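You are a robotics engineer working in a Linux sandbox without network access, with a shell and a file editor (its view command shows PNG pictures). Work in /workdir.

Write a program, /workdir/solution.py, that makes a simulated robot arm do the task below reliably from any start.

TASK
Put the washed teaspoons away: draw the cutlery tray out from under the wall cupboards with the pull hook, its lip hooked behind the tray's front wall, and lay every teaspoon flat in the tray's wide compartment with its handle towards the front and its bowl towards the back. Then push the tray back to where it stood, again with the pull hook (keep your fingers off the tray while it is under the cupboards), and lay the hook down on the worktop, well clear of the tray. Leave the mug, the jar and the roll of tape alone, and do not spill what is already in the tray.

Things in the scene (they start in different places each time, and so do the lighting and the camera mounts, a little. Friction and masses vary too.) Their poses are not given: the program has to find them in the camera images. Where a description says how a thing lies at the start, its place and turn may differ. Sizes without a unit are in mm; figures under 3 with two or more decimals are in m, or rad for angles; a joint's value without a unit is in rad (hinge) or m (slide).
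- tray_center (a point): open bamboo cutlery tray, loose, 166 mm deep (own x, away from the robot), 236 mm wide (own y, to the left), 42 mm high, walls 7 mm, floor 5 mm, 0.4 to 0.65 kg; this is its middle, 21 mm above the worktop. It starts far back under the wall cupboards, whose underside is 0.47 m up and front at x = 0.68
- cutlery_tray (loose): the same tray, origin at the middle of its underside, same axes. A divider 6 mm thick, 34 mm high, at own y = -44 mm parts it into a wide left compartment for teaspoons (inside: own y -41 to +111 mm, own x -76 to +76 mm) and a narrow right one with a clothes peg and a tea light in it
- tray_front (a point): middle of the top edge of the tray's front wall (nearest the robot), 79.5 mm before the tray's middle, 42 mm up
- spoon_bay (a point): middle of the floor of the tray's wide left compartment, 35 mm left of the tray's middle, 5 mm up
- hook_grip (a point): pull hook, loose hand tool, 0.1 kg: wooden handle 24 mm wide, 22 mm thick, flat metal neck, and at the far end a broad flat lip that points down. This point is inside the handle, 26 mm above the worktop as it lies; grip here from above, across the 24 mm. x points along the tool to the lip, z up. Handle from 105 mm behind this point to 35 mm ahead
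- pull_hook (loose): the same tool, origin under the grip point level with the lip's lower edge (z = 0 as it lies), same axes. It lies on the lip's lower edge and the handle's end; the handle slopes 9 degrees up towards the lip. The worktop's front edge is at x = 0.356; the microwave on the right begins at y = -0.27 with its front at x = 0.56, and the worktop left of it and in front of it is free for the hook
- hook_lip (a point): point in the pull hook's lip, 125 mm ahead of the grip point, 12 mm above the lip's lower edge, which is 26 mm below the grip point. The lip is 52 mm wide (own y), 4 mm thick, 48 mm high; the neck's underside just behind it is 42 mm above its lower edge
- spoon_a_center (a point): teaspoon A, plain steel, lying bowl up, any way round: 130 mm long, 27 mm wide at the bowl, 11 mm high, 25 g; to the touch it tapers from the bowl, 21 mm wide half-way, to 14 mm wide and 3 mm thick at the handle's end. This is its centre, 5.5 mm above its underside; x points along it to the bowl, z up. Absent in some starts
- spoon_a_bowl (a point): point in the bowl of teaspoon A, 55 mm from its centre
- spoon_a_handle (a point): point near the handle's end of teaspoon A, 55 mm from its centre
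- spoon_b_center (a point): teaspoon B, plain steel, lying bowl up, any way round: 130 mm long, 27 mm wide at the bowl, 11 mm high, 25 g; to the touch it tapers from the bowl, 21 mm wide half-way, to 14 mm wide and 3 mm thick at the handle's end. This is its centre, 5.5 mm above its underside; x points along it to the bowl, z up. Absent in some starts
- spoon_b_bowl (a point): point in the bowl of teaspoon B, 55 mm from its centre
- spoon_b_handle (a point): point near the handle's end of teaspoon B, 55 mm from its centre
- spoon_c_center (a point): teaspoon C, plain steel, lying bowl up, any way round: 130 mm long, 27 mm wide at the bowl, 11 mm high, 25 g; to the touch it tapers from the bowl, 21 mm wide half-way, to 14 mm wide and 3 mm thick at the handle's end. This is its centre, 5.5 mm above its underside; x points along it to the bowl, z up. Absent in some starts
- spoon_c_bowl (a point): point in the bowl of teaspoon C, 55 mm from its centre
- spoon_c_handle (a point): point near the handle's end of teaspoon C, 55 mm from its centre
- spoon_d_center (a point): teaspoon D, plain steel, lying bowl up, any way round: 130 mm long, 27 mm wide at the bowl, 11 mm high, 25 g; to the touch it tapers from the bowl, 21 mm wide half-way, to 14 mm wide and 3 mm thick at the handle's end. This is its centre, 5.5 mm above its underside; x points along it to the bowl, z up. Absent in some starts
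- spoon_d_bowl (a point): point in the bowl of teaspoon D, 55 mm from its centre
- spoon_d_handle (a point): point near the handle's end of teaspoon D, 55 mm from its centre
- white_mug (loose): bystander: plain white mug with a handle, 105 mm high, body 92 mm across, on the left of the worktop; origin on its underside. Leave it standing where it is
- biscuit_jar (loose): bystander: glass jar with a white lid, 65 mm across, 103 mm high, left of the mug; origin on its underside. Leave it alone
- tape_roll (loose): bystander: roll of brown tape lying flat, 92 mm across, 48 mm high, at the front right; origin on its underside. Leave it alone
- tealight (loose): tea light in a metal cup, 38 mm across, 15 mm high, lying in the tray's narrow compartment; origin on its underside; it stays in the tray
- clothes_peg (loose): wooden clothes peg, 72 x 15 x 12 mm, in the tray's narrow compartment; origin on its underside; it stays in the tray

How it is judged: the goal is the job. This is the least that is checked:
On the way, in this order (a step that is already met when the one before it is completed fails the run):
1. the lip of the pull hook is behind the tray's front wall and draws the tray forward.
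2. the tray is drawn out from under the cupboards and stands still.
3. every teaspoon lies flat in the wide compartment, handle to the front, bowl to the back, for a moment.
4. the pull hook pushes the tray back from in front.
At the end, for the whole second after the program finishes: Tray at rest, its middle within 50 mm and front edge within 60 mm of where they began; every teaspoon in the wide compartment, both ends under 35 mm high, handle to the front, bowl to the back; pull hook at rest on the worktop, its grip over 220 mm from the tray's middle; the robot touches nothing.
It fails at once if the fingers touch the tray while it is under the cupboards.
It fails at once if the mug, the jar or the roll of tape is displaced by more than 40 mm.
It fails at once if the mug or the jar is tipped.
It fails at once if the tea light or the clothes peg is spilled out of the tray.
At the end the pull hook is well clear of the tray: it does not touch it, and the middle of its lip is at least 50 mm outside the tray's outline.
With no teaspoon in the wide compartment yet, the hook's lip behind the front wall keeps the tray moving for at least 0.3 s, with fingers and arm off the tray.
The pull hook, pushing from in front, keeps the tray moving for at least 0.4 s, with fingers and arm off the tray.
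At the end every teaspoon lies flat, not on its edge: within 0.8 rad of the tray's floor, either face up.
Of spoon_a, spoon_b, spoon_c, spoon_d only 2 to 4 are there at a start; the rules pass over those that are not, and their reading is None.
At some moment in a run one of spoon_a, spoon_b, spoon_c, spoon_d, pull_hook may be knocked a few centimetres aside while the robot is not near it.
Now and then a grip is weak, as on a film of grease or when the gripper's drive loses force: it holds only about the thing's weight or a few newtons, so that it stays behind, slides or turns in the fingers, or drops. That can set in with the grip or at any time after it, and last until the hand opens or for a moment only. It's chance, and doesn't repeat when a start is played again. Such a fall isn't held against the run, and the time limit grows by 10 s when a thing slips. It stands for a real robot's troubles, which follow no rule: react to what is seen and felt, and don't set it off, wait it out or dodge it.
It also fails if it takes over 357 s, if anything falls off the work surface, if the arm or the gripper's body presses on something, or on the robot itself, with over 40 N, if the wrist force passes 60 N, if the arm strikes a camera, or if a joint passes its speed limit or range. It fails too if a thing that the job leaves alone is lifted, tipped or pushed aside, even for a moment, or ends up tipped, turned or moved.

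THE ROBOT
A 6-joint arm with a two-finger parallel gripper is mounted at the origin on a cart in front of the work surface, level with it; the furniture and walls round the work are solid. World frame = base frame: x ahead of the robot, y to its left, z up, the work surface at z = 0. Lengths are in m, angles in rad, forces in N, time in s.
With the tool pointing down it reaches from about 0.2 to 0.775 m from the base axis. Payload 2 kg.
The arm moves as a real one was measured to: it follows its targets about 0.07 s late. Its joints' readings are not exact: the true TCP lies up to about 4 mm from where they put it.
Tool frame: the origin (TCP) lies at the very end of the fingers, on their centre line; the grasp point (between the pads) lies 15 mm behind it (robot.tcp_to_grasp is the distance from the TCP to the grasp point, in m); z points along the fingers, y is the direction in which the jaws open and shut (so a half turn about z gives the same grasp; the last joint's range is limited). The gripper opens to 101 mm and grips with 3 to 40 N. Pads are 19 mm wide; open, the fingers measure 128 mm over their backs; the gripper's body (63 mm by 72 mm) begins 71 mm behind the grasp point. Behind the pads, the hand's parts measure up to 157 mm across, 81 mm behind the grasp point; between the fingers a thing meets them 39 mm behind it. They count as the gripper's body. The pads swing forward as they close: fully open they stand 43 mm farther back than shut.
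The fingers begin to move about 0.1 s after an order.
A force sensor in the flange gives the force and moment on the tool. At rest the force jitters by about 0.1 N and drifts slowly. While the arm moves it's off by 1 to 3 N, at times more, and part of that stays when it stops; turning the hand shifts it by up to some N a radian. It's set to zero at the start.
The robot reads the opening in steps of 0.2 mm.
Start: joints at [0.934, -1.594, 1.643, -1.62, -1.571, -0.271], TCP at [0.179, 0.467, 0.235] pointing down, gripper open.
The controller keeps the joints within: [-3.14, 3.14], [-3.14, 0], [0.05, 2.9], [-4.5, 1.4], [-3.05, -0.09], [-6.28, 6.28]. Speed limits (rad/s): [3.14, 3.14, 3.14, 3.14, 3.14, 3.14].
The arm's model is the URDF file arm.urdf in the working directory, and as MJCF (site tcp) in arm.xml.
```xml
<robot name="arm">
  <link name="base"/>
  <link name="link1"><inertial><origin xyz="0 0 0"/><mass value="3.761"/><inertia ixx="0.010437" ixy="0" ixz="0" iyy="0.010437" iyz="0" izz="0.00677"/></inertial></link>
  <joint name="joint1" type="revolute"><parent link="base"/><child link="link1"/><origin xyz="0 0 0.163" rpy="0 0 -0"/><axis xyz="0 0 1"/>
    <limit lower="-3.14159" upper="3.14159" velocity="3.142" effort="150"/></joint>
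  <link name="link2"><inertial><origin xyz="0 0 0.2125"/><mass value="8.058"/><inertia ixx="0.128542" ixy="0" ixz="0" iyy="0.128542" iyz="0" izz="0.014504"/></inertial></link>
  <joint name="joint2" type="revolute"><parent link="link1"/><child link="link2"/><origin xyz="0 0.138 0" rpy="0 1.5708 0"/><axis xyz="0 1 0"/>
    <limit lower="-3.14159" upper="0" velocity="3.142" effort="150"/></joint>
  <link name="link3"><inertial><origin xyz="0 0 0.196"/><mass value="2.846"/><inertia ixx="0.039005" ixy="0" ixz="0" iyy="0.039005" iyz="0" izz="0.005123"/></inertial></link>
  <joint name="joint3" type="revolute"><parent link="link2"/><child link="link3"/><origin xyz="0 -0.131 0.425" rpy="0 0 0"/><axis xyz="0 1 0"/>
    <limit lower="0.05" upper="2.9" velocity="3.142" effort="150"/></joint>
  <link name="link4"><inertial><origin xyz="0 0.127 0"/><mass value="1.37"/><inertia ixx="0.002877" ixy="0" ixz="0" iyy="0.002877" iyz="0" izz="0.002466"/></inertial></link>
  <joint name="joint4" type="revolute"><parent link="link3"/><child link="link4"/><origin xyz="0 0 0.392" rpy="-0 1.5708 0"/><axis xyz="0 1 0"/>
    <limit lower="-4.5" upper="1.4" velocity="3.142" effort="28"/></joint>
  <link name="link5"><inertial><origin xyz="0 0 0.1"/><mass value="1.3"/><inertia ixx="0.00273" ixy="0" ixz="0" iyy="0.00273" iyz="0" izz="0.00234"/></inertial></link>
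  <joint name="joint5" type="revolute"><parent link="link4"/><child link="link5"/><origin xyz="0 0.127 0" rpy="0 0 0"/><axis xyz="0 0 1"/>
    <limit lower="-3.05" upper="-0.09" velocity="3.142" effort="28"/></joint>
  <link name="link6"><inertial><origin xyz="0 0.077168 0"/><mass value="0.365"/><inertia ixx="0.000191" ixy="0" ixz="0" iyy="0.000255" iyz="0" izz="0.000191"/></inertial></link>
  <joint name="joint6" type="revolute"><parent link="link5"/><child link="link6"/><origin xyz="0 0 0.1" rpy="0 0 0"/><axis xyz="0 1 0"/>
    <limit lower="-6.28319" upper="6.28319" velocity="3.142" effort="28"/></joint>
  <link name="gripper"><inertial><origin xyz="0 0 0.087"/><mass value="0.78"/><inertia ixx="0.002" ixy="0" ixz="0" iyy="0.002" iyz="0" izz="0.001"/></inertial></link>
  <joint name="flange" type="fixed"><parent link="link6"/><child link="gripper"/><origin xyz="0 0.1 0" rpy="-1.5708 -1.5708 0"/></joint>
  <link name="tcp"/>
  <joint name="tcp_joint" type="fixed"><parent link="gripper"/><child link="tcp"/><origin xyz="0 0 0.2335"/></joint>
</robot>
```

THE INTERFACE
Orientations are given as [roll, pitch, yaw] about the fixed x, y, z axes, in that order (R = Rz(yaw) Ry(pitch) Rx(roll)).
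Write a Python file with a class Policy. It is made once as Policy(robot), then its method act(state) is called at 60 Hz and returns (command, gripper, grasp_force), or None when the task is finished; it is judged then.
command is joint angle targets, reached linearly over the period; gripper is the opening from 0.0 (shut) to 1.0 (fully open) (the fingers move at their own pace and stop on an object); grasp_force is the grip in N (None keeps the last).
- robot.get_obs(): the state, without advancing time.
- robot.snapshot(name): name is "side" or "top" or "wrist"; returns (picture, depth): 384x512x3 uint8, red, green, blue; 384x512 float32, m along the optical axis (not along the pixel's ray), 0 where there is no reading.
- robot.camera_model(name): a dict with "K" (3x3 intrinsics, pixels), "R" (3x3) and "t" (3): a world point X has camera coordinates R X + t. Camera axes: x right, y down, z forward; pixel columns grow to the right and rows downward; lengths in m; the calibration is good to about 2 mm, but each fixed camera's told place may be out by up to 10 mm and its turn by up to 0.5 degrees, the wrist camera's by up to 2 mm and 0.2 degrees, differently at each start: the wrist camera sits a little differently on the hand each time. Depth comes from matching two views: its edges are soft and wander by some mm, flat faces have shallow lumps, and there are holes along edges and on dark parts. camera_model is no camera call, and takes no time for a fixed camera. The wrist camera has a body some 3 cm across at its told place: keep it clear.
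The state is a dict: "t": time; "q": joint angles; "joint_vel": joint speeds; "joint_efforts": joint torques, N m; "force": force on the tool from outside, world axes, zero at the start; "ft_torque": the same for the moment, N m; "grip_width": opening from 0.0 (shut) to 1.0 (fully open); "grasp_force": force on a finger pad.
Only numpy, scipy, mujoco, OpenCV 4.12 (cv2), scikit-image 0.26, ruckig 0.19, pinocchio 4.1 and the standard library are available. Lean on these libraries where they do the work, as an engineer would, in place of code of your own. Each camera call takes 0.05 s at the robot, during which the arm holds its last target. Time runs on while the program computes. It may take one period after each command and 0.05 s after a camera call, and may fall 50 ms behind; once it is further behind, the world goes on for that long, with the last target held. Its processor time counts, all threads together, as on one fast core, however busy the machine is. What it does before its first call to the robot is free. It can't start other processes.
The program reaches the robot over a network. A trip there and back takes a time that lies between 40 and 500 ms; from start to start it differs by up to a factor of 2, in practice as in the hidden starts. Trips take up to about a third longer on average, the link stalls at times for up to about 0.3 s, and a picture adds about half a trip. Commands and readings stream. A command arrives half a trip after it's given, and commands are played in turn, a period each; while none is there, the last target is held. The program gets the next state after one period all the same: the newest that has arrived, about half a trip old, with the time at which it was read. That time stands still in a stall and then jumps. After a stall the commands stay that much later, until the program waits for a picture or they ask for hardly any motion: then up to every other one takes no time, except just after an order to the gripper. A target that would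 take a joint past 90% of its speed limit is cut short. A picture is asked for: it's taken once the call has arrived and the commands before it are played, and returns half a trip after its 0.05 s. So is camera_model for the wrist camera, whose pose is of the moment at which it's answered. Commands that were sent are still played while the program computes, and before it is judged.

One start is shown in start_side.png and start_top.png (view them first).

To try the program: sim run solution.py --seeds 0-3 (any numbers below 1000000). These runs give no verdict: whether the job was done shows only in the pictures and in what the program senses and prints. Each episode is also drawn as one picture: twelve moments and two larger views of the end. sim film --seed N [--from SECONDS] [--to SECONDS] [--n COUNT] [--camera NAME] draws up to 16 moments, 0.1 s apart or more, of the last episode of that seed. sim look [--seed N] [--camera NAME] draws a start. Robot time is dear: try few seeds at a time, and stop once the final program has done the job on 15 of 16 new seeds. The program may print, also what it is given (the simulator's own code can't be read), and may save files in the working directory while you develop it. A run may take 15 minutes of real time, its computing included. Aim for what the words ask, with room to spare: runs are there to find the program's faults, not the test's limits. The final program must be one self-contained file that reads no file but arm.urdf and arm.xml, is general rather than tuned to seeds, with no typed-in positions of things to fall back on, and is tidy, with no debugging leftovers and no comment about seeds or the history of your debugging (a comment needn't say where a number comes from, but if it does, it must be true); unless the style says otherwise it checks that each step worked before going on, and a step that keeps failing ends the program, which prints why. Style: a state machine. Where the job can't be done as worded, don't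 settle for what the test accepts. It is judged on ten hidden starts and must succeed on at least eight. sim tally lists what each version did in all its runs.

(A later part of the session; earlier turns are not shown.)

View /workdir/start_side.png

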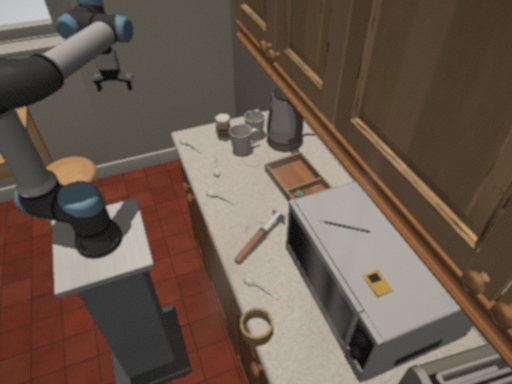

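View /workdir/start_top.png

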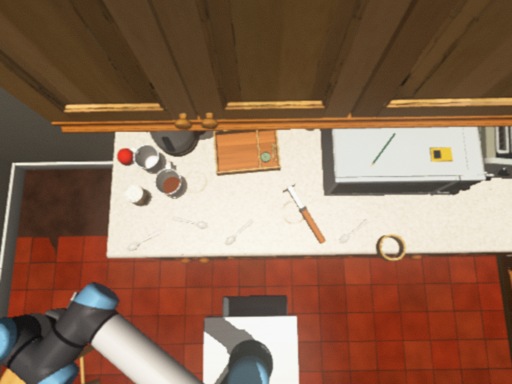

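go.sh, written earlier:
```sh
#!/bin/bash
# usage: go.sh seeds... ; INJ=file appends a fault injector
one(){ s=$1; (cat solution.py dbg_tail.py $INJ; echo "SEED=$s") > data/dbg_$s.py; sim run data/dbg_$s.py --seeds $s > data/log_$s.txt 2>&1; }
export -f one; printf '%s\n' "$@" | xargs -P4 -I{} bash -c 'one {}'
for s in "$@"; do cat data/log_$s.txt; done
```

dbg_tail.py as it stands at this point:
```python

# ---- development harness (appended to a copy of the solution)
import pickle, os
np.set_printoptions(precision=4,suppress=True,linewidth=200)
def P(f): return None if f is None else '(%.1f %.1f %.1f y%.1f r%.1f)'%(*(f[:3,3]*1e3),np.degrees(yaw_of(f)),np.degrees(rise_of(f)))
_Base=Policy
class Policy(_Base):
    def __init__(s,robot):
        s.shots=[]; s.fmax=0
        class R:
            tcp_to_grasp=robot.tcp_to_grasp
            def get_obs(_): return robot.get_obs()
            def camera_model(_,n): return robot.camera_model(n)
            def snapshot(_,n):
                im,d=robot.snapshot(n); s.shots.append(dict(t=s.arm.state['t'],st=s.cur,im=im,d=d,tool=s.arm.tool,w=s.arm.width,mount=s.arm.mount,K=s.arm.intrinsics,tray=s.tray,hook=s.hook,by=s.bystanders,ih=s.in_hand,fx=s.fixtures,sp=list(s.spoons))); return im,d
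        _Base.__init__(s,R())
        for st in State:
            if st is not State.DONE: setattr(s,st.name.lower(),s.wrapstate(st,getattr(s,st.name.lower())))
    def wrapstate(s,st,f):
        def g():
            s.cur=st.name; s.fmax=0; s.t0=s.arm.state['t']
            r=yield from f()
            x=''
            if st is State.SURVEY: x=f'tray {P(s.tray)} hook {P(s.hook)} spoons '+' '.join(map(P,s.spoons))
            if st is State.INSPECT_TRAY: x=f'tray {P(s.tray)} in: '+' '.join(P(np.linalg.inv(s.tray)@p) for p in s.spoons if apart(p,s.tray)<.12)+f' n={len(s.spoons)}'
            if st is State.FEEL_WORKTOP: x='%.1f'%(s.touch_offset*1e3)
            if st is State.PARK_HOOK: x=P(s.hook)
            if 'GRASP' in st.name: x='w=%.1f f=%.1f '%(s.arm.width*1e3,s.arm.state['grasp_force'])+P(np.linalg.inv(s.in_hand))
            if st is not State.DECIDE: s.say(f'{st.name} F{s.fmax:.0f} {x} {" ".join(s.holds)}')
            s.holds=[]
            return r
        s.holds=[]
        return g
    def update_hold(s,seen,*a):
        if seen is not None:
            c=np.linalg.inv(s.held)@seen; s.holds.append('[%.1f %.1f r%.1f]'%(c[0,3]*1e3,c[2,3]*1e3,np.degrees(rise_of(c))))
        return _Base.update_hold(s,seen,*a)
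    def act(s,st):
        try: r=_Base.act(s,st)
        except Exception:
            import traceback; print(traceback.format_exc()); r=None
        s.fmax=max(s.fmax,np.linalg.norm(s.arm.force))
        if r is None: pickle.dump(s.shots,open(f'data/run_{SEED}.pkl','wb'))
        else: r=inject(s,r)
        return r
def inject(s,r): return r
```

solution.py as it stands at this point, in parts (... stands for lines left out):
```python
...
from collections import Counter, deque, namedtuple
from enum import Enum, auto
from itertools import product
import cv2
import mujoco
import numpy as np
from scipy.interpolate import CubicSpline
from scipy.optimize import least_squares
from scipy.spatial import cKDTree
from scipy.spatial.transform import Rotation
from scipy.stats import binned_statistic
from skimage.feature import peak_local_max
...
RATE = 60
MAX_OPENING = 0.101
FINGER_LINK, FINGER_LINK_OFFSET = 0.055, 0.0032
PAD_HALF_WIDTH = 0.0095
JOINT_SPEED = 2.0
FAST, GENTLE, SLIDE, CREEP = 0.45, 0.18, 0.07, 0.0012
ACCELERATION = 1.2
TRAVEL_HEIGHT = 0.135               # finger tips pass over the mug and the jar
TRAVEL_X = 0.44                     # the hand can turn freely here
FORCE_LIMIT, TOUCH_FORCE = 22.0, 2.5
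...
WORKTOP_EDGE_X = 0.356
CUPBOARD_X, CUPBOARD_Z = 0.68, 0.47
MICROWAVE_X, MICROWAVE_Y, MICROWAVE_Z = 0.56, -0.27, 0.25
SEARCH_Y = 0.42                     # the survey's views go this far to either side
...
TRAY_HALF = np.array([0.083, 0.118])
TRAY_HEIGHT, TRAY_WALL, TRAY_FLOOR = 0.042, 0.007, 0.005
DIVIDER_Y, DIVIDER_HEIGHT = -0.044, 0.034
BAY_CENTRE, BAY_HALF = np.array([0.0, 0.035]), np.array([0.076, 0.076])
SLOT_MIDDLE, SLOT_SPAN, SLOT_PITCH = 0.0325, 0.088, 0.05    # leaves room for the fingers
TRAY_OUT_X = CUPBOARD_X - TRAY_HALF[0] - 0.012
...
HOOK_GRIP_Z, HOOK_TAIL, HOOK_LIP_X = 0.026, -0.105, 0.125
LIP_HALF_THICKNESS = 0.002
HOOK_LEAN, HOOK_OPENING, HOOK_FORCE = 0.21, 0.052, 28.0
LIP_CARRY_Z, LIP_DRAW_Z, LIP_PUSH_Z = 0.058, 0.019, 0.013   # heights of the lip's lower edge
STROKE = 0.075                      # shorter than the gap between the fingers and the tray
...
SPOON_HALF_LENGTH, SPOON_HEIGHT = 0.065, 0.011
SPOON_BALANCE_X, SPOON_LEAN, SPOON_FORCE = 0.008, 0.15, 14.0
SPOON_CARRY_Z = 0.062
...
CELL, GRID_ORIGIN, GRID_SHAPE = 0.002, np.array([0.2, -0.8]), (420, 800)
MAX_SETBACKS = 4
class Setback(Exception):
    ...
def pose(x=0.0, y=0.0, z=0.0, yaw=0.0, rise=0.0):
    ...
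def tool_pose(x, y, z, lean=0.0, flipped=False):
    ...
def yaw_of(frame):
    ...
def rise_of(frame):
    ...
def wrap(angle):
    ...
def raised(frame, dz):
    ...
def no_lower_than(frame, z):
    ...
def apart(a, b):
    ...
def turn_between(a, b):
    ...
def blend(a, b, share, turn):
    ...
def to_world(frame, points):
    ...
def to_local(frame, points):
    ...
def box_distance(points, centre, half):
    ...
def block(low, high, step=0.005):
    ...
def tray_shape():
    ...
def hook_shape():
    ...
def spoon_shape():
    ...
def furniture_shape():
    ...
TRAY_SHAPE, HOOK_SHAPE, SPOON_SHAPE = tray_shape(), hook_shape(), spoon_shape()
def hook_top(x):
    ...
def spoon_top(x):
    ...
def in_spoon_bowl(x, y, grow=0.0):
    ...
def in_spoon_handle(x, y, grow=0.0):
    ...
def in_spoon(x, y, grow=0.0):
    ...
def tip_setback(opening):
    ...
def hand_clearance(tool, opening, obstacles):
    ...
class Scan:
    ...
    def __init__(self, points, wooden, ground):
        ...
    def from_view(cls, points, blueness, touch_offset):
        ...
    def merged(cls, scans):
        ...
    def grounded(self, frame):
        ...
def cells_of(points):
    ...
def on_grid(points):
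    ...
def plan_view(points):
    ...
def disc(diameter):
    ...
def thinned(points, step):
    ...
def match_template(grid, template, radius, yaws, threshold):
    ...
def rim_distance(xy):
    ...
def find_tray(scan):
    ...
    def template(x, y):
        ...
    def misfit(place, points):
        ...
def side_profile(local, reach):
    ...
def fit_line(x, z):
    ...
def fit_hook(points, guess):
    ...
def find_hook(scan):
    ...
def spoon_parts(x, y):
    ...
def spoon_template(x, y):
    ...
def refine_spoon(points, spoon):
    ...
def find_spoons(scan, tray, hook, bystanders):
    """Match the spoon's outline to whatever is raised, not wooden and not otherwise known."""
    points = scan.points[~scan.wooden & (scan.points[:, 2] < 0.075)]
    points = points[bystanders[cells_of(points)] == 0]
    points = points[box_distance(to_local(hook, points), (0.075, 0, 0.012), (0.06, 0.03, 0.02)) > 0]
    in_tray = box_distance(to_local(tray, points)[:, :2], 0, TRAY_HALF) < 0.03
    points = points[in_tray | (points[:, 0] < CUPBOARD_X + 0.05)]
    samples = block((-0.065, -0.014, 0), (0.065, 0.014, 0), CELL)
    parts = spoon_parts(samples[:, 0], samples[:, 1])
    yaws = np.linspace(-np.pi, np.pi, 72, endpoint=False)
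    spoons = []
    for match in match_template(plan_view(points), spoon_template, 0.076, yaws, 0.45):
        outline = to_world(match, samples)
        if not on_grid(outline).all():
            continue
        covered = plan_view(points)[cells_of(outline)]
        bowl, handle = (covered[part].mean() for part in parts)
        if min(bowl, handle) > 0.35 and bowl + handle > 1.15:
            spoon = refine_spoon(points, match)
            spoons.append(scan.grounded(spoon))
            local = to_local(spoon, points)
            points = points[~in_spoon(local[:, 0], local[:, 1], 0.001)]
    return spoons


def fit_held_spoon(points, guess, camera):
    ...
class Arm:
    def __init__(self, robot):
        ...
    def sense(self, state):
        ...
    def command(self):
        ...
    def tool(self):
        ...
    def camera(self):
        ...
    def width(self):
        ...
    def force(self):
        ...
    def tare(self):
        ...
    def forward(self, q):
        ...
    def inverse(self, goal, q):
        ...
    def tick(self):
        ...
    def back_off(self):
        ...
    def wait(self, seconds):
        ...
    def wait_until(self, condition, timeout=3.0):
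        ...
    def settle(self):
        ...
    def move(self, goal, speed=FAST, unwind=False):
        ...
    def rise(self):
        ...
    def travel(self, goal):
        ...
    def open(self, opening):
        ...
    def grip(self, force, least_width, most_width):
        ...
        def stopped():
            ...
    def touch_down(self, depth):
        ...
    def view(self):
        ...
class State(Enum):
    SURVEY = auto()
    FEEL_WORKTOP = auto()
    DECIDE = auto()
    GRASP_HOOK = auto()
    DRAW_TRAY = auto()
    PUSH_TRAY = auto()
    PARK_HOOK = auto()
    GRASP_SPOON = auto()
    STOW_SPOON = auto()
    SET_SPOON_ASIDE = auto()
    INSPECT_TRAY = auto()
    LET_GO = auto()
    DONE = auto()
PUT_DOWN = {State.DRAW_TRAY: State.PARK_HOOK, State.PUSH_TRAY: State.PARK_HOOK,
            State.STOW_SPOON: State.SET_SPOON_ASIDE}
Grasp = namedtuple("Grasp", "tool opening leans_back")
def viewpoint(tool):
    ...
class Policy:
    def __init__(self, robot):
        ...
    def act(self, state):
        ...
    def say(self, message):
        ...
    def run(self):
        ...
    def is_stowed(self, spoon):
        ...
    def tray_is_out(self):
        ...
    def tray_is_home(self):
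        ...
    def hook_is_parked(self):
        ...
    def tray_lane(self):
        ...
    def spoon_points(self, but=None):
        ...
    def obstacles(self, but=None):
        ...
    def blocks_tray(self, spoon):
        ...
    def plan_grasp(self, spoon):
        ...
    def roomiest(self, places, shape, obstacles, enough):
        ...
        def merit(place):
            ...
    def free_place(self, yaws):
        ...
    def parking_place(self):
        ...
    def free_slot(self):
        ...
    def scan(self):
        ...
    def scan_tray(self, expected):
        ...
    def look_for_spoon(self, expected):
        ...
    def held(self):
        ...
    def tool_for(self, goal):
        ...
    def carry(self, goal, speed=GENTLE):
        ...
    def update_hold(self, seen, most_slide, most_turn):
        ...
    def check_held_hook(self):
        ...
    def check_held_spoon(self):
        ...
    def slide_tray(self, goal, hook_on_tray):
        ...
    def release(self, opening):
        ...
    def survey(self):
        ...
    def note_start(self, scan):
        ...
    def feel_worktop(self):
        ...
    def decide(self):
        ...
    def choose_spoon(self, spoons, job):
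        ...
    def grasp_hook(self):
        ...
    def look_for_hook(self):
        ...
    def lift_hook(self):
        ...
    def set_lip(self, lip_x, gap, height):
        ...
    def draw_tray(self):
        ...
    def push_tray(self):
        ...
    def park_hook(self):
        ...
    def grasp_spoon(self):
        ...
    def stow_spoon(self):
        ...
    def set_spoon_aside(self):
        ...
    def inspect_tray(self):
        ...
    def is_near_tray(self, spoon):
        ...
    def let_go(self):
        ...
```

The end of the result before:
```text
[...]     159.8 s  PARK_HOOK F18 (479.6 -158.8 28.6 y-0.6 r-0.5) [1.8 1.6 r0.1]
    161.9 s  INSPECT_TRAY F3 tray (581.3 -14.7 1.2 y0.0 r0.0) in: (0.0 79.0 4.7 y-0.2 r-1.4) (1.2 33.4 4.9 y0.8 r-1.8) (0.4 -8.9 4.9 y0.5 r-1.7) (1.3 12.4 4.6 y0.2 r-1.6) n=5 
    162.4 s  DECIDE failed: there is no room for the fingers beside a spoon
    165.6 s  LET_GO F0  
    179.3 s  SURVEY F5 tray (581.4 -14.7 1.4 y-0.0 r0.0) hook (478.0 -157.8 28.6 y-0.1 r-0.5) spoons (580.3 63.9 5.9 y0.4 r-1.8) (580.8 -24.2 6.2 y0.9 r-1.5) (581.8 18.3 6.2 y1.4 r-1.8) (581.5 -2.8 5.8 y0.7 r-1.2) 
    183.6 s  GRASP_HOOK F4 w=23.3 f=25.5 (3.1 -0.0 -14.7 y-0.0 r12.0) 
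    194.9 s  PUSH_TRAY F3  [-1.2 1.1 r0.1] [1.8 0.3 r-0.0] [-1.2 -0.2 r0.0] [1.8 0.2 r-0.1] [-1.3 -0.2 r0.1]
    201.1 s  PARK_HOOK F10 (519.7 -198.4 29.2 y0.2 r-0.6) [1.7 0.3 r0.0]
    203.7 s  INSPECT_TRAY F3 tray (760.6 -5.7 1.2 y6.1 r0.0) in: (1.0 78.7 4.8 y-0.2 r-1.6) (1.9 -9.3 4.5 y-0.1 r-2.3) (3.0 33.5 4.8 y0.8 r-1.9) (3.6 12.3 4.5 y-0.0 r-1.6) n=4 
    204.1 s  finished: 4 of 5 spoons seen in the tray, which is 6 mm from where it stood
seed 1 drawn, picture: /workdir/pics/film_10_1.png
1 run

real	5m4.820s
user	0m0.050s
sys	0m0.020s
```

View /workdir/pics/film_10_1.png

```bash
cd /workdir; python - <<'E'
s=open('dbg_tail.py').read()
s=s.replace("if r is None: pickle.dump(s.shots,open(f'data/run_{SEED}.pkl','wb'))","""s.trace.append([st['t'],*s.arm.force,s.arm.width,st['grasp_force'],*st['q'],*st['ft_torque']])
        if r is None:
            os.makedirs(f'data/r{SEED}',exist_ok=True); np.save(f'data/r{SEED}/trace.npy',np.array(s.trace))
            for i,o in enumerate(s.shots): pickle.dump(o,open(f'data/r{SEED}/{i:03d}.pkl','wb'))""").replace("s.shots=[];","s.shots=[]; s.trace=[];")
open('dbg_tail.py','w').write(s)
s=open('solution.py').read()
s=s.replace("""    points = points[box_distance(to_local(hook, points), (0.075, 0, 0.012), (0.06, 0.03, 0.02)) > 0]
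""","""    points = points[box_distance(to_local(hook, points)[:, :2], (0.01, 0), (0.12, 0.02)) > 0]
""")
open('solution.py','w').write(s)
E
sed -i 's/one(){ s=$1;/one(){ s=$1; rm -rf data\/r$s;/' go.sh; rm data/run_1.pkl; df -h . | tail -1; time ./go.sh 2 3 4 5
```

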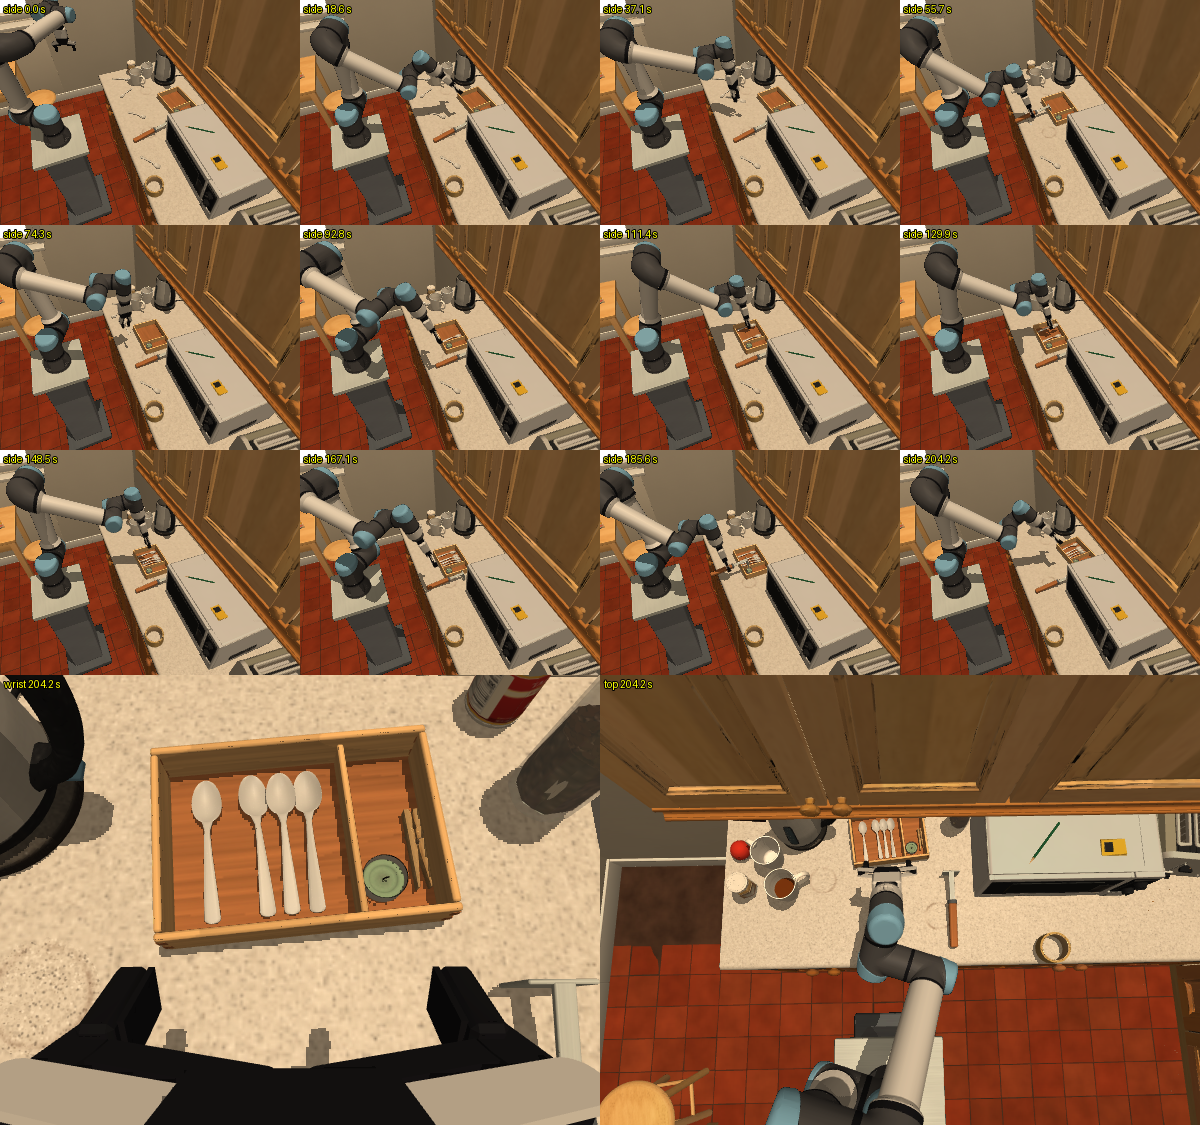

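```text
/dev/vda        252G  2.0G   80G   3% /
seed 2: ran (223.16 s, 9.95 s of it while the program computed)
  peaks (forces smoothed over 0.04 s; joint_speed as a share of its limit): {'wrist_N': 8.17, 'joint_speed': 0.61}
  printed:
     19.0 s  SURVEY F5 tray (763.9 -1.7 3.0 y-6.2 r0.0) hook (512.6 -152.5 30.1 y3.9 r-0.6) spoons (496.7 425.9 3.6 y-120.0 r0.0) (466.9 60.7 2.2 y4.8 r0.0) (463.4 200.2 2.7 y-108.5 r0.0) 
     31.6 s  FEEL_WORKTOP F8 -1.7 
     36.8 s  GRASP_SPOON F6 w=21.5 f=12.5 (8.0 0.0 0.9 y0.0 r8.6) 
     43.8 s  SET_SPOON_ASIDE F4  
     48.1 s  GRASP_HOOK F4 w=23.3 f=25.5 (3.1 -0.0 -14.7 y-0.0 r12.0) 
     59.6 s  DRAW_TRAY F3  [-1.2 1.1 r0.0] [1.8 0.3 r-0.0] [-1.2 -0.3 r-0.0] [0.3 0.1 r0.0] [-1.2 -0.1 r-0.0]
     66.3 s  PARK_HOOK F4 (539.0 -190.9 29.0 y0.2 r-0.5) [1.8 0.2 r0.0]
     68.7 s  INSPECT_TRAY F3 tray (580.6 8.7 1.4 y0.3 r0.0) in:  n=4 
     75.1 s  GRASP_SPOON F5 w=21.5 f=12.4 (8.0 -0.0 0.9 y-0.0 r8.6) 
     82.3 s  STOW_SPOON F4  [-1.4 -0.4 r-1.6] [-0.6 0.3 r0.4]
     85.1 s  INSPECT_TRAY F2 tray (580.5 8.6 1.3 y0.2 r0.0) in: (0.7 -12.1 4.1 y-0.3 r-1.5) n=4 
     92.5 s  GRASP_SPOON F6 w=21.5 f=12.5 (8.0 -0.0 0.9 y-0.0 r8.6) 
    100.3 s  STOW_SPOON F4  [-1.4 -0.1 r-1.5] [-0.2 -0.1 r0.1]
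    103.2 s  INSPECT_TRAY F3 tray (580.5 8.6 1.4 y0.2 r0.0) in: (1.6 76.2 4.2 y-0.3 r-1.9) (0.8 -12.0 4.2 y-0.3 r-1.5) n=4 
    107.6 s  GRASP_SPOON failed: the spoon is not where it was expected
    108.2 s  LET_GO F0  
    122.2 s  SURVEY F3 tray (580.5 8.5 1.4 y0.3 r0.0) hook (505.3 -147.1 28.5 y5.9 r-0.6) spoons (580.0 -3.8 5.6 y0.6 r-1.1) (580.8 84.4 5.6 y0.5 r-1.7) (495.8 424.1 2.0 y-121.4 r0.0) 
    130.8 s  GRASP_SPOON F3 w=23.3 f=12.1 (20.0 -0.0 0.9 y-0.0 r-8.6) 
    139.7 s  SET_SPOON_ASIDE F4  
    143.8 s  GRASP_SPOON F4 w=21.3 f=12.5 (8.0 -0.0 0.9 y0.0 r8.6) 
    151.1 s  STOW_SPOON F3  [-1.5 -0.1 r-1.2] [0.0 -0.2 r-0.1]
    153.9 s  INSPECT_TRAY F3 tray (580.5 8.6 1.3 y0.3 r0.0) in: (1.0 31.8 4.0 y-0.2 r-2.0) (1.5 76.1 4.6 y-0.4 r-1.2) (0.6 -12.1 4.2 y-0.3 r-1.3) n=3 
    155.9 s  GRASP_HOOK failed: there is no room for the hand at the hook's grip
    156.3 s  LET_GO F0  
    170.0 s  SURVEY F3 tray (580.6 8.5 1.4 y0.2 r0.0) hook (505.5 -146.9 28.5 y5.9 r-0.5) spoons (580.4 40.0 5.8 y0.9 r-1.3) (581.1 84.4 5.5 y0.6 r-2.2) (580.0 -3.8 5.2 y0.6 r-1.8) 
    172.3 s  GRASP_HOOK failed: there is no room for the hand at the hook's grip
    172.7 s  LET_GO F0  
    186.4 s  SURVEY F4 tray (580.4 8.6 1.4 y0.3 r0.0) hook (506.3 -146.6 28.7 y6.2 r-0.5) spoons (580.3 39.9 5.4 y0.9 r-1.9) (581.1 84.4 5.8 y0.6 r-1.7) (580.0 -3.8 5.4 y0.6 r-1.5) 
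    188.6 s  GRASP_HOOK failed: there is no room for the hand at the hook's grip
    189.0 s  LET_GO F0  
    202.9 s  SURVEY F5 tray (580.7 8.7 1.4 y0.3 r0.0) hook (506.4 -147.3 28.7 y5.8 r-0.5) spoons (580.7 40.0 5.6 y0.9 r-1.8) (581.0 84.4 5.5 y0.5 r-1.9) (580.0 -3.8 5.7 y0.6 r-1.2) 
    205.1 s  GRASP_HOOK failed: there is no room for the hand at the hook's grip
    205.4 s  LET_GO F0  
    219.3 s  SURVEY F5 tray (580.4 8.7 1.5 y0.3 r0.0) hook (506.6 -146.8 28.8 y6.1 r-0.5) spoons (580.4 39.9 5.7 y0.9 r-1.6) (581.2 84.4 5.7 y0.6 r-1.9) (580.1 -3.9 5.4 y0.6 r-1.6) 
    221.7 s  GRASP_HOOK failed: there is no room for the hand at the hook's grip
    221.7 s  giving up, as GRASP_HOOK keeps failing
seed 2 drawn, picture: /workdir/pics/film_13_2.png
1 run
seed 3: ran (271.47 s, 8.67 s of it while the program computed)
  peaks (forces smoothed over 0.04 s; joint_speed as a share of its limit): {'wrist_N': 9.49, 'joint_speed': 0.62}
  printed:
     18.9 s  SURVEY F5 tray (739.0 -6.7 3.6 y0.6 r0.0) hook (513.6 -139.7 30.6 y35.7 r-0.6) spoons (462.7 421.9 4.2 y34.4 r0.0) (487.2 -348.7 2.8 y-37.3 r0.0) (491.0 257.7 3.3 y-38.4 r0.0) 
     30.6 s  FEEL_WORKTOP F10 -1.9 
     35.5 s  GRASP_HOOK F5 w=23.3 f=25.5 (3.1 -0.0 -14.7 y-0.0 r12.0) 
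     46.0 s  DRAW_TRAY F3  [1.8 2.0 r-0.0] [-1.2 -0.3 r0.0] [1.8 0.4 r-0.1] [-1.2 -0.2 r0.1] [1.8 0.3 r-0.0]
     52.5 s  PARK_HOOK F3 (499.4 -189.6 29.2 y-0.0 r-0.6) [-1.2 -0.3 r0.1]
     54.8 s  INSPECT_TRAY F2 tray (580.8 -7.0 1.5 y0.2 r0.0) in:  n=4 
     60.0 s  GRASP_SPOON F3 w=20.2 f=12.2 (-4.0 0.0 0.9 y0.0 r8.6) 
     67.0 s  STOW_SPOON F3  [-1.6 0.7 r-1.6] [0.6 -0.1 r-0.3]
     69.8 s  INSPECT_TRAY F3 tray (580.6 -7.3 1.5 y0.2 r0.0) in: (-0.6 -10.5 3.9 y0.2 r-2.0) n=4 
     78.2 s  GRASP_SPOON F4 w=21.7 f=12.9 (8.0 0.0 0.9 y180.0 r-8.6) 
     90.8 s  STOW_SPOON F5  [-2.7 0.2 r-1.3] [0.1 0.1 r0.0]
     98.7 s  INSPECT_TRAY F3 tray (580.6 -7.0 1.5 y0.3 r0.0) in: (1.5 76.8 4.5 y0.6 r-1.9) (-1.0 -10.7 4.1 y0.1 r-1.5) n=4 
    104.9 s  GRASP_SPOON F5 w=21.5 f=12.7 (8.0 -0.0 0.9 y-0.0 r8.6) 
    112.2 s  STOW_SPOON F3  [-0.3 0.6 r-1.2] [-0.3 0.0 r0.1]
    115.2 s  INSPECT_TRAY F3 tray (580.6 -7.4 1.5 y0.3 r0.0) in: (-0.8 -10.5 3.8 y0.1 r-2.1) (0.4 33.4 4.5 y0.5 r-1.9) (1.8 77.2 4.7 y0.5 r-1.6) n=4 
    117.5 s  GRASP_HOOK failed: the hook is not where it was expected
    117.9 s  LET_GO F0  
    131.7 s  SURVEY F3 tray (580.6 -7.2 1.6 y0.2 r0.0) hook (505.4 -98.9 31.8 y-87.6 r-9.0) spoons (580.8 69.5 6.1 y1.3 r-1.6) (579.8 25.7 5.8 y1.4 r-1.7) (584.0 -18.0 6.1 y1.1 r-1.8) (536.9 -115.0 19.4 y88.7 r-18.4) 
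    132.4 s  DECIDE failed: there is no room for the fingers beside a spoon
    135.8 s  LET_GO F0  
    150.1 s  SURVEY failed: the hook is not to be seen lying upright
    153.3 s  LET_GO F0  
    167.7 s  SURVEY F4 tray (580.8 -7.3 1.6 y0.1 r0.0) hook (483.1 -132.3 28.9 y-8.4 r-0.6) spoons (579.6 -18.2 5.5 y1.0 r-1.9) (580.9 69.5 6.4 y1.3 r-1.4) (579.9 25.7 6.0 y1.4 r-1.6) 
    169.8 s  GRASP_HOOK failed: there is no room for the hand at the hook's grip
    170.3 s  LET_GO F1  
    184.3 s  SURVEY F3 tray (580.7 -7.2 1.5 y0.2 r0.0) hook (483.6 -132.4 28.9 y-8.3 r-0.6) spoons (579.4 -18.1 5.4 y1.1 r-1.8) (580.9 69.5 6.1 y1.3 r-1.7) (579.7 25.7 5.8 y1.4 r-1.8) 
    186.5 s  GRASP_HOOK failed: there is no room for the hand at the hook's grip
    186.8 s  LET_GO F0  
    200.7 s  SURVEY F3 tray (580.7 -7.2 1.5 y0.2 r0.0) hook (483.2 -132.3 28.9 y-8.5 r-0.6) spoons (580.7 69.5 6.1 y1.3 r-1.5) (579.3 -18.1 5.5 y1.1 r-1.6) (580.1 25.7 5.8 y1.4 r-1.8) 
    202.9 s  GRASP_HOOK failed: there is no room for the hand at the hook's grip
    203.3 s  LET_GO F0  
    217.3 s  SURVEY failed: the hook is not to be seen lying upright
    220.4 s  LET_GO F0  
    234.8 s  SURVEY failed: the hook is not to be seen lying upright
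    238.0 s  LET_GO F0  
    252.3 s  SURVEY failed: the hook is not to be seen lying upright
    255.5 s  LET_GO F0  
    269.9 s  SURVEY failed: the hook is not to be seen lying upright
    269.9 s  giving up, as SURVEY keeps failing
seed 3 drawn, picture: /workdir/pics/film_14_3.png
1 run
seed 4: ran (155.98 s, 4.64 s of it while the program computed)
  peaks (forces smoothed over 0.04 s; joint_speed as a share of its limit): {'wrist_N': 7.65, 'joint_speed': 0.61}
  printed:
     18.9 s  SURVEY F6 tray (781.0 12.1 0.7 y-6.0 r0.0) hook (541.3 -144.4 27.8 y1.2 r-0.5) spoons (514.6 396.7 0.6 y69.8 r0.0) (433.2 -340.8 0.5 y23.1 r0.0) (416.7 192.9 -0.4 y86.0 r0.0) (452.7 -4.7 -0.8 y149.7 r0.0) 
     28.8 s  FEEL_WORKTOP F8 1.4 
     35.1 s  GRASP_SPOON F9 w=21.5 f=12.7 (8.0 0.0 0.9 y0.0 r8.6) 
     41.3 s  SET_SPOON_ASIDE F6  
     45.6 s  GRASP_HOOK F5 w=23.3 f=25.8 (3.1 -0.0 -14.7 y-0.0 r12.0) 
     57.4 s  DRAW_TRAY F3  [1.8 -3.5 r-4.7] [-1.3 -0.1 r0.0] [-1.2 -0.1 r-0.1] [1.8 0.3 r0.0] [-1.2 -0.2 r0.0]
     63.9 s  PARK_HOOK F4 (499.7 -179.8 29.5 y-0.0 r-0.6) [1.8 0.2 r0.0]
     66.3 s  INSPECT_TRAY F2 tray (580.3 22.6 1.3 y0.2 r0.0) in:  n=4 
     72.4 s  GRASP_SPOON F7 w=21.5 f=12.7 (8.0 -0.0 0.9 y-0.0 r8.6) 
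     79.7 s  STOW_SPOON F6  [-1.5 -2.4 r-1.4] [-0.0 0.0 r0.1]
     82.4 s  INSPECT_TRAY F3 tray (580.1 22.7 1.3 y0.1 r0.0) in: (0.7 -11.1 4.0 y-0.1 r-1.9) n=4 
     87.8 s  GRASP_SPOON F5 w=21.5 f=12.6 (8.0 -0.0 0.9 y0.0 r8.6) 
     94.6 s  STOW_SPOON F6  [-1.0 -2.2 r-1.0] [0.0 -0.2 r-0.3]
     97.4 s  INSPECT_TRAY F2 tray (580.2 22.7 1.3 y0.2 r0.0) in: (0.2 -11.2 4.1 y-0.2 r-1.9) (1.6 77.5 4.5 y0.2 r-2.0) n=4 
    103.0 s  GRASP_SPOON F7 w=21.5 f=12.8 (8.0 0.0 0.9 y0.0 r8.6) 
    110.5 s  STOW_SPOON F4  [-1.3 -2.6 r-1.6] [0.0 0.3 r0.4]
    113.2 s  INSPECT_TRAY F2 tray (580.0 22.6 1.3 y0.1 r0.0) in: (0.9 -11.1 4.4 y-0.0 r-1.4) (1.3 77.4 4.4 y0.2 r-1.8) (1.3 48.0 4.2 y0.1 r-1.7) n=4 
    118.9 s  GRASP_SPOON F5 w=21.7 f=12.8 (8.0 0.0 0.9 y0.0 r8.6) 
    125.9 s  STOW_SPOON F4  [-1.7 -2.7 r-1.7] [-0.1 0.4 r0.4]
    128.6 s  INSPECT_TRAY F2 tray (580.2 22.6 1.3 y0.2 r0.0) in: (0.5 -10.9 4.0 y0.1 r-1.8) (1.3 77.4 4.5 y0.1 r-1.8) (0.5 18.5 4.0 y0.0 r-2.0) (1.0 48.0 4.3 y-0.0 r-1.8) n=4 
    132.6 s  GRASP_HOOK F4 w=23.3 f=25.6 (3.1 -0.0 -14.7 y-0.0 r12.0) 
    145.0 s  PUSH_TRAY F4  [-1.3 -1.3 r0.1] [1.8 0.3 r-0.0] [-1.2 -0.2 r0.0] [1.8 0.3 r-0.0] [-1.2 -0.2 r-0.0]
    151.5 s  PARK_HOOK F6 (499.1 -180.0 29.4 y-0.3 r-0.6) [1.8 0.2 r0.1]
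    154.1 s  INSPECT_TRAY F2 tray (775.4 13.0 2.0 y-5.7 r0.0) in: (1.9 -10.6 4.3 y0.1 r-1.7) (2.8 77.6 4.6 y0.1 r-2.1) (2.5 48.2 4.3 y0.0 r-2.1) (1.5 18.7 4.2 y-0.0 r-1.8) n=4 
    154.5 s  finished: 4 of 4 spoons seen in the tray, which is 6 mm from where it stood
seed 4 drawn, picture: /workdir/pics/film_12_4.png
1 run
seed 5: ran (194.63 s, 6.52 s of it while the program computed)
  peaks (forces smoothed over 0.04 s; joint_speed as a share of its limit): {'wrist_N': 8.0, 'joint_speed': 0.61}
  printed:
     18.7 s  SURVEY F3 tray (769.3 17.0 2.5 y-3.4 r0.0) hook (506.1 -101.9 29.6 y21.3 r-0.6) spoons (489.5 -382.8 1.1 y-14.6 r0.0) (495.4 29.1 0.9 y81.4 r0.0) (453.9 204.5 1.1 y-63.4 r0.0) 
     29.6 s  FEEL_WORKTOP F9 0.1 
     34.5 s  GRASP_SPOON F7 w=21.7 f=12.7 (8.0 -0.0 0.9 y0.0 r8.6) 
     40.4 s  SET_SPOON_ASIDE F5  
     44.2 s  GRASP_HOOK F4 w=23.3 f=25.6 (3.1 -0.0 -14.7 y-0.0 r12.0) 
     55.5 s  DRAW_TRAY F3  [1.7 0.2 r0.0] [-1.2 -0.2 r0.1] [1.8 0.3 r-0.0] [-1.2 -0.2 r-0.0] [-1.2 -0.2 r0.0]
     62.1 s  PARK_HOOK F3 (538.2 -180.4 29.5 y0.2 r-0.5) [1.8 0.2 r-0.0]
     64.5 s  INSPECT_TRAY F2 tray (580.6 23.1 1.7 y0.0 r0.0) in:  n=3 
     70.4 s  GRASP_SPOON F7 w=21.9 f=12.3 (8.0 0.0 0.9 y-0.0 r8.6) 
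     77.5 s  STOW_SPOON F5  [-1.9 -1.4 r-1.4] [0.3 0.0 r0.0]
     80.3 s  INSPECT_TRAY F4 tray (580.7 22.8 1.6 y0.1 r0.0) in: (0.1 -11.4 4.4 y-0.4 r-1.6) n=3 
     86.5 s  GRASP_SPOON F3 w=21.5 f=13.0 (8.0 -0.0 0.9 y0.0 r8.6) 
     93.5 s  STOW_SPOON F4  [-0.9 -1.5 r-1.9] [0.5 0.2 r0.4]
     96.3 s  INSPECT_TRAY F3 tray (580.8 22.9 1.6 y-0.0 r0.0) in: (-0.1 -11.4 4.4 y-0.2 r-1.5) (1.4 76.9 4.5 y-0.6 r-1.4) n=3 
    105.0 s  GRASP_SPOON F5 w=21.5 f=12.8 (8.0 0.0 0.9 y-180.0 r-8.6) 
    117.9 s  STOW_SPOON F7  [-2.2 -1.3 r-1.3] [-0.2 -0.1 r0.0]
    125.5 s  INSPECT_TRAY F6 tray (580.8 23.0 1.7 y0.2 r0.0) in: (-0.4 -11.5 4.4 y-0.4 r-1.3) (1.7 76.8 4.5 y-0.7 r-1.6) (3.7 31.9 4.4 y0.7 r-1.6) n=3 
    128.6 s  GRASP_HOOK failed: there is no room for the hand at the hook's grip
    128.9 s  LET_GO F0  
    142.3 s  SURVEY F3 tray (580.8 23.0 1.7 y0.1 r0.0) hook (558.5 -228.0 29.3 y-4.3 r-0.5) spoons (581.4 99.5 6.0 y0.2 r-2.0) (580.3 11.0 5.8 y0.5 r-1.7) (583.6 54.7 5.9 y1.6 r-2.0) 
    144.7 s  GRASP_HOOK failed: there is no room for the hand at the hook's grip
    145.1 s  LET_GO F0  
    158.6 s  SURVEY F5 tray (580.8 22.8 1.8 y0.1 r0.0) hook (558.3 -228.1 29.2 y-4.9 r-0.5) spoons (581.5 99.5 6.2 y0.2 r-1.7) (580.3 11.0 6.3 y0.5 r-1.1) (583.6 54.6 6.2 y1.6 r-1.8) 
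    161.0 s  GRASP_HOOK failed: there is no room for the hand at the hook's grip
    161.3 s  LET_GO F0  
    174.6 s  SURVEY F4 tray (580.7 22.8 1.7 y0.1 r0.0) hook (558.9 -227.8 29.3 y-4.4 r-0.5) spoons (580.2 11.0 6.1 y0.5 r-1.3) (581.4 99.5 6.2 y0.2 r-1.7) (583.6 54.6 6.1 y1.5 r-1.7) 
    176.9 s  GRASP_HOOK failed: there is no room for the hand at the hook's grip
    177.3 s  LET_GO F0  
    190.7 s  SURVEY F4 tray (580.7 22.9 1.7 y0.1 r0.0) hook (558.0 -228.0 29.2 y-4.5 r-0.6) spoons (581.4 99.5 6.2 y0.2 r-1.4) (580.2 11.1 6.1 y0.6 r-1.2) (583.6 54.7 5.9 y1.6 r-2.0) 
    193.2 s  GRASP_HOOK failed: there is no room for the hand at the hook's grip
    193.2 s  giving up, as GRASP_HOOK keeps failing
seed 5 drawn, picture: /workdir/pics/film_11_5.png
1 run

real	5m33.041s
user	0m0.132s
sys	0m0.042s
```

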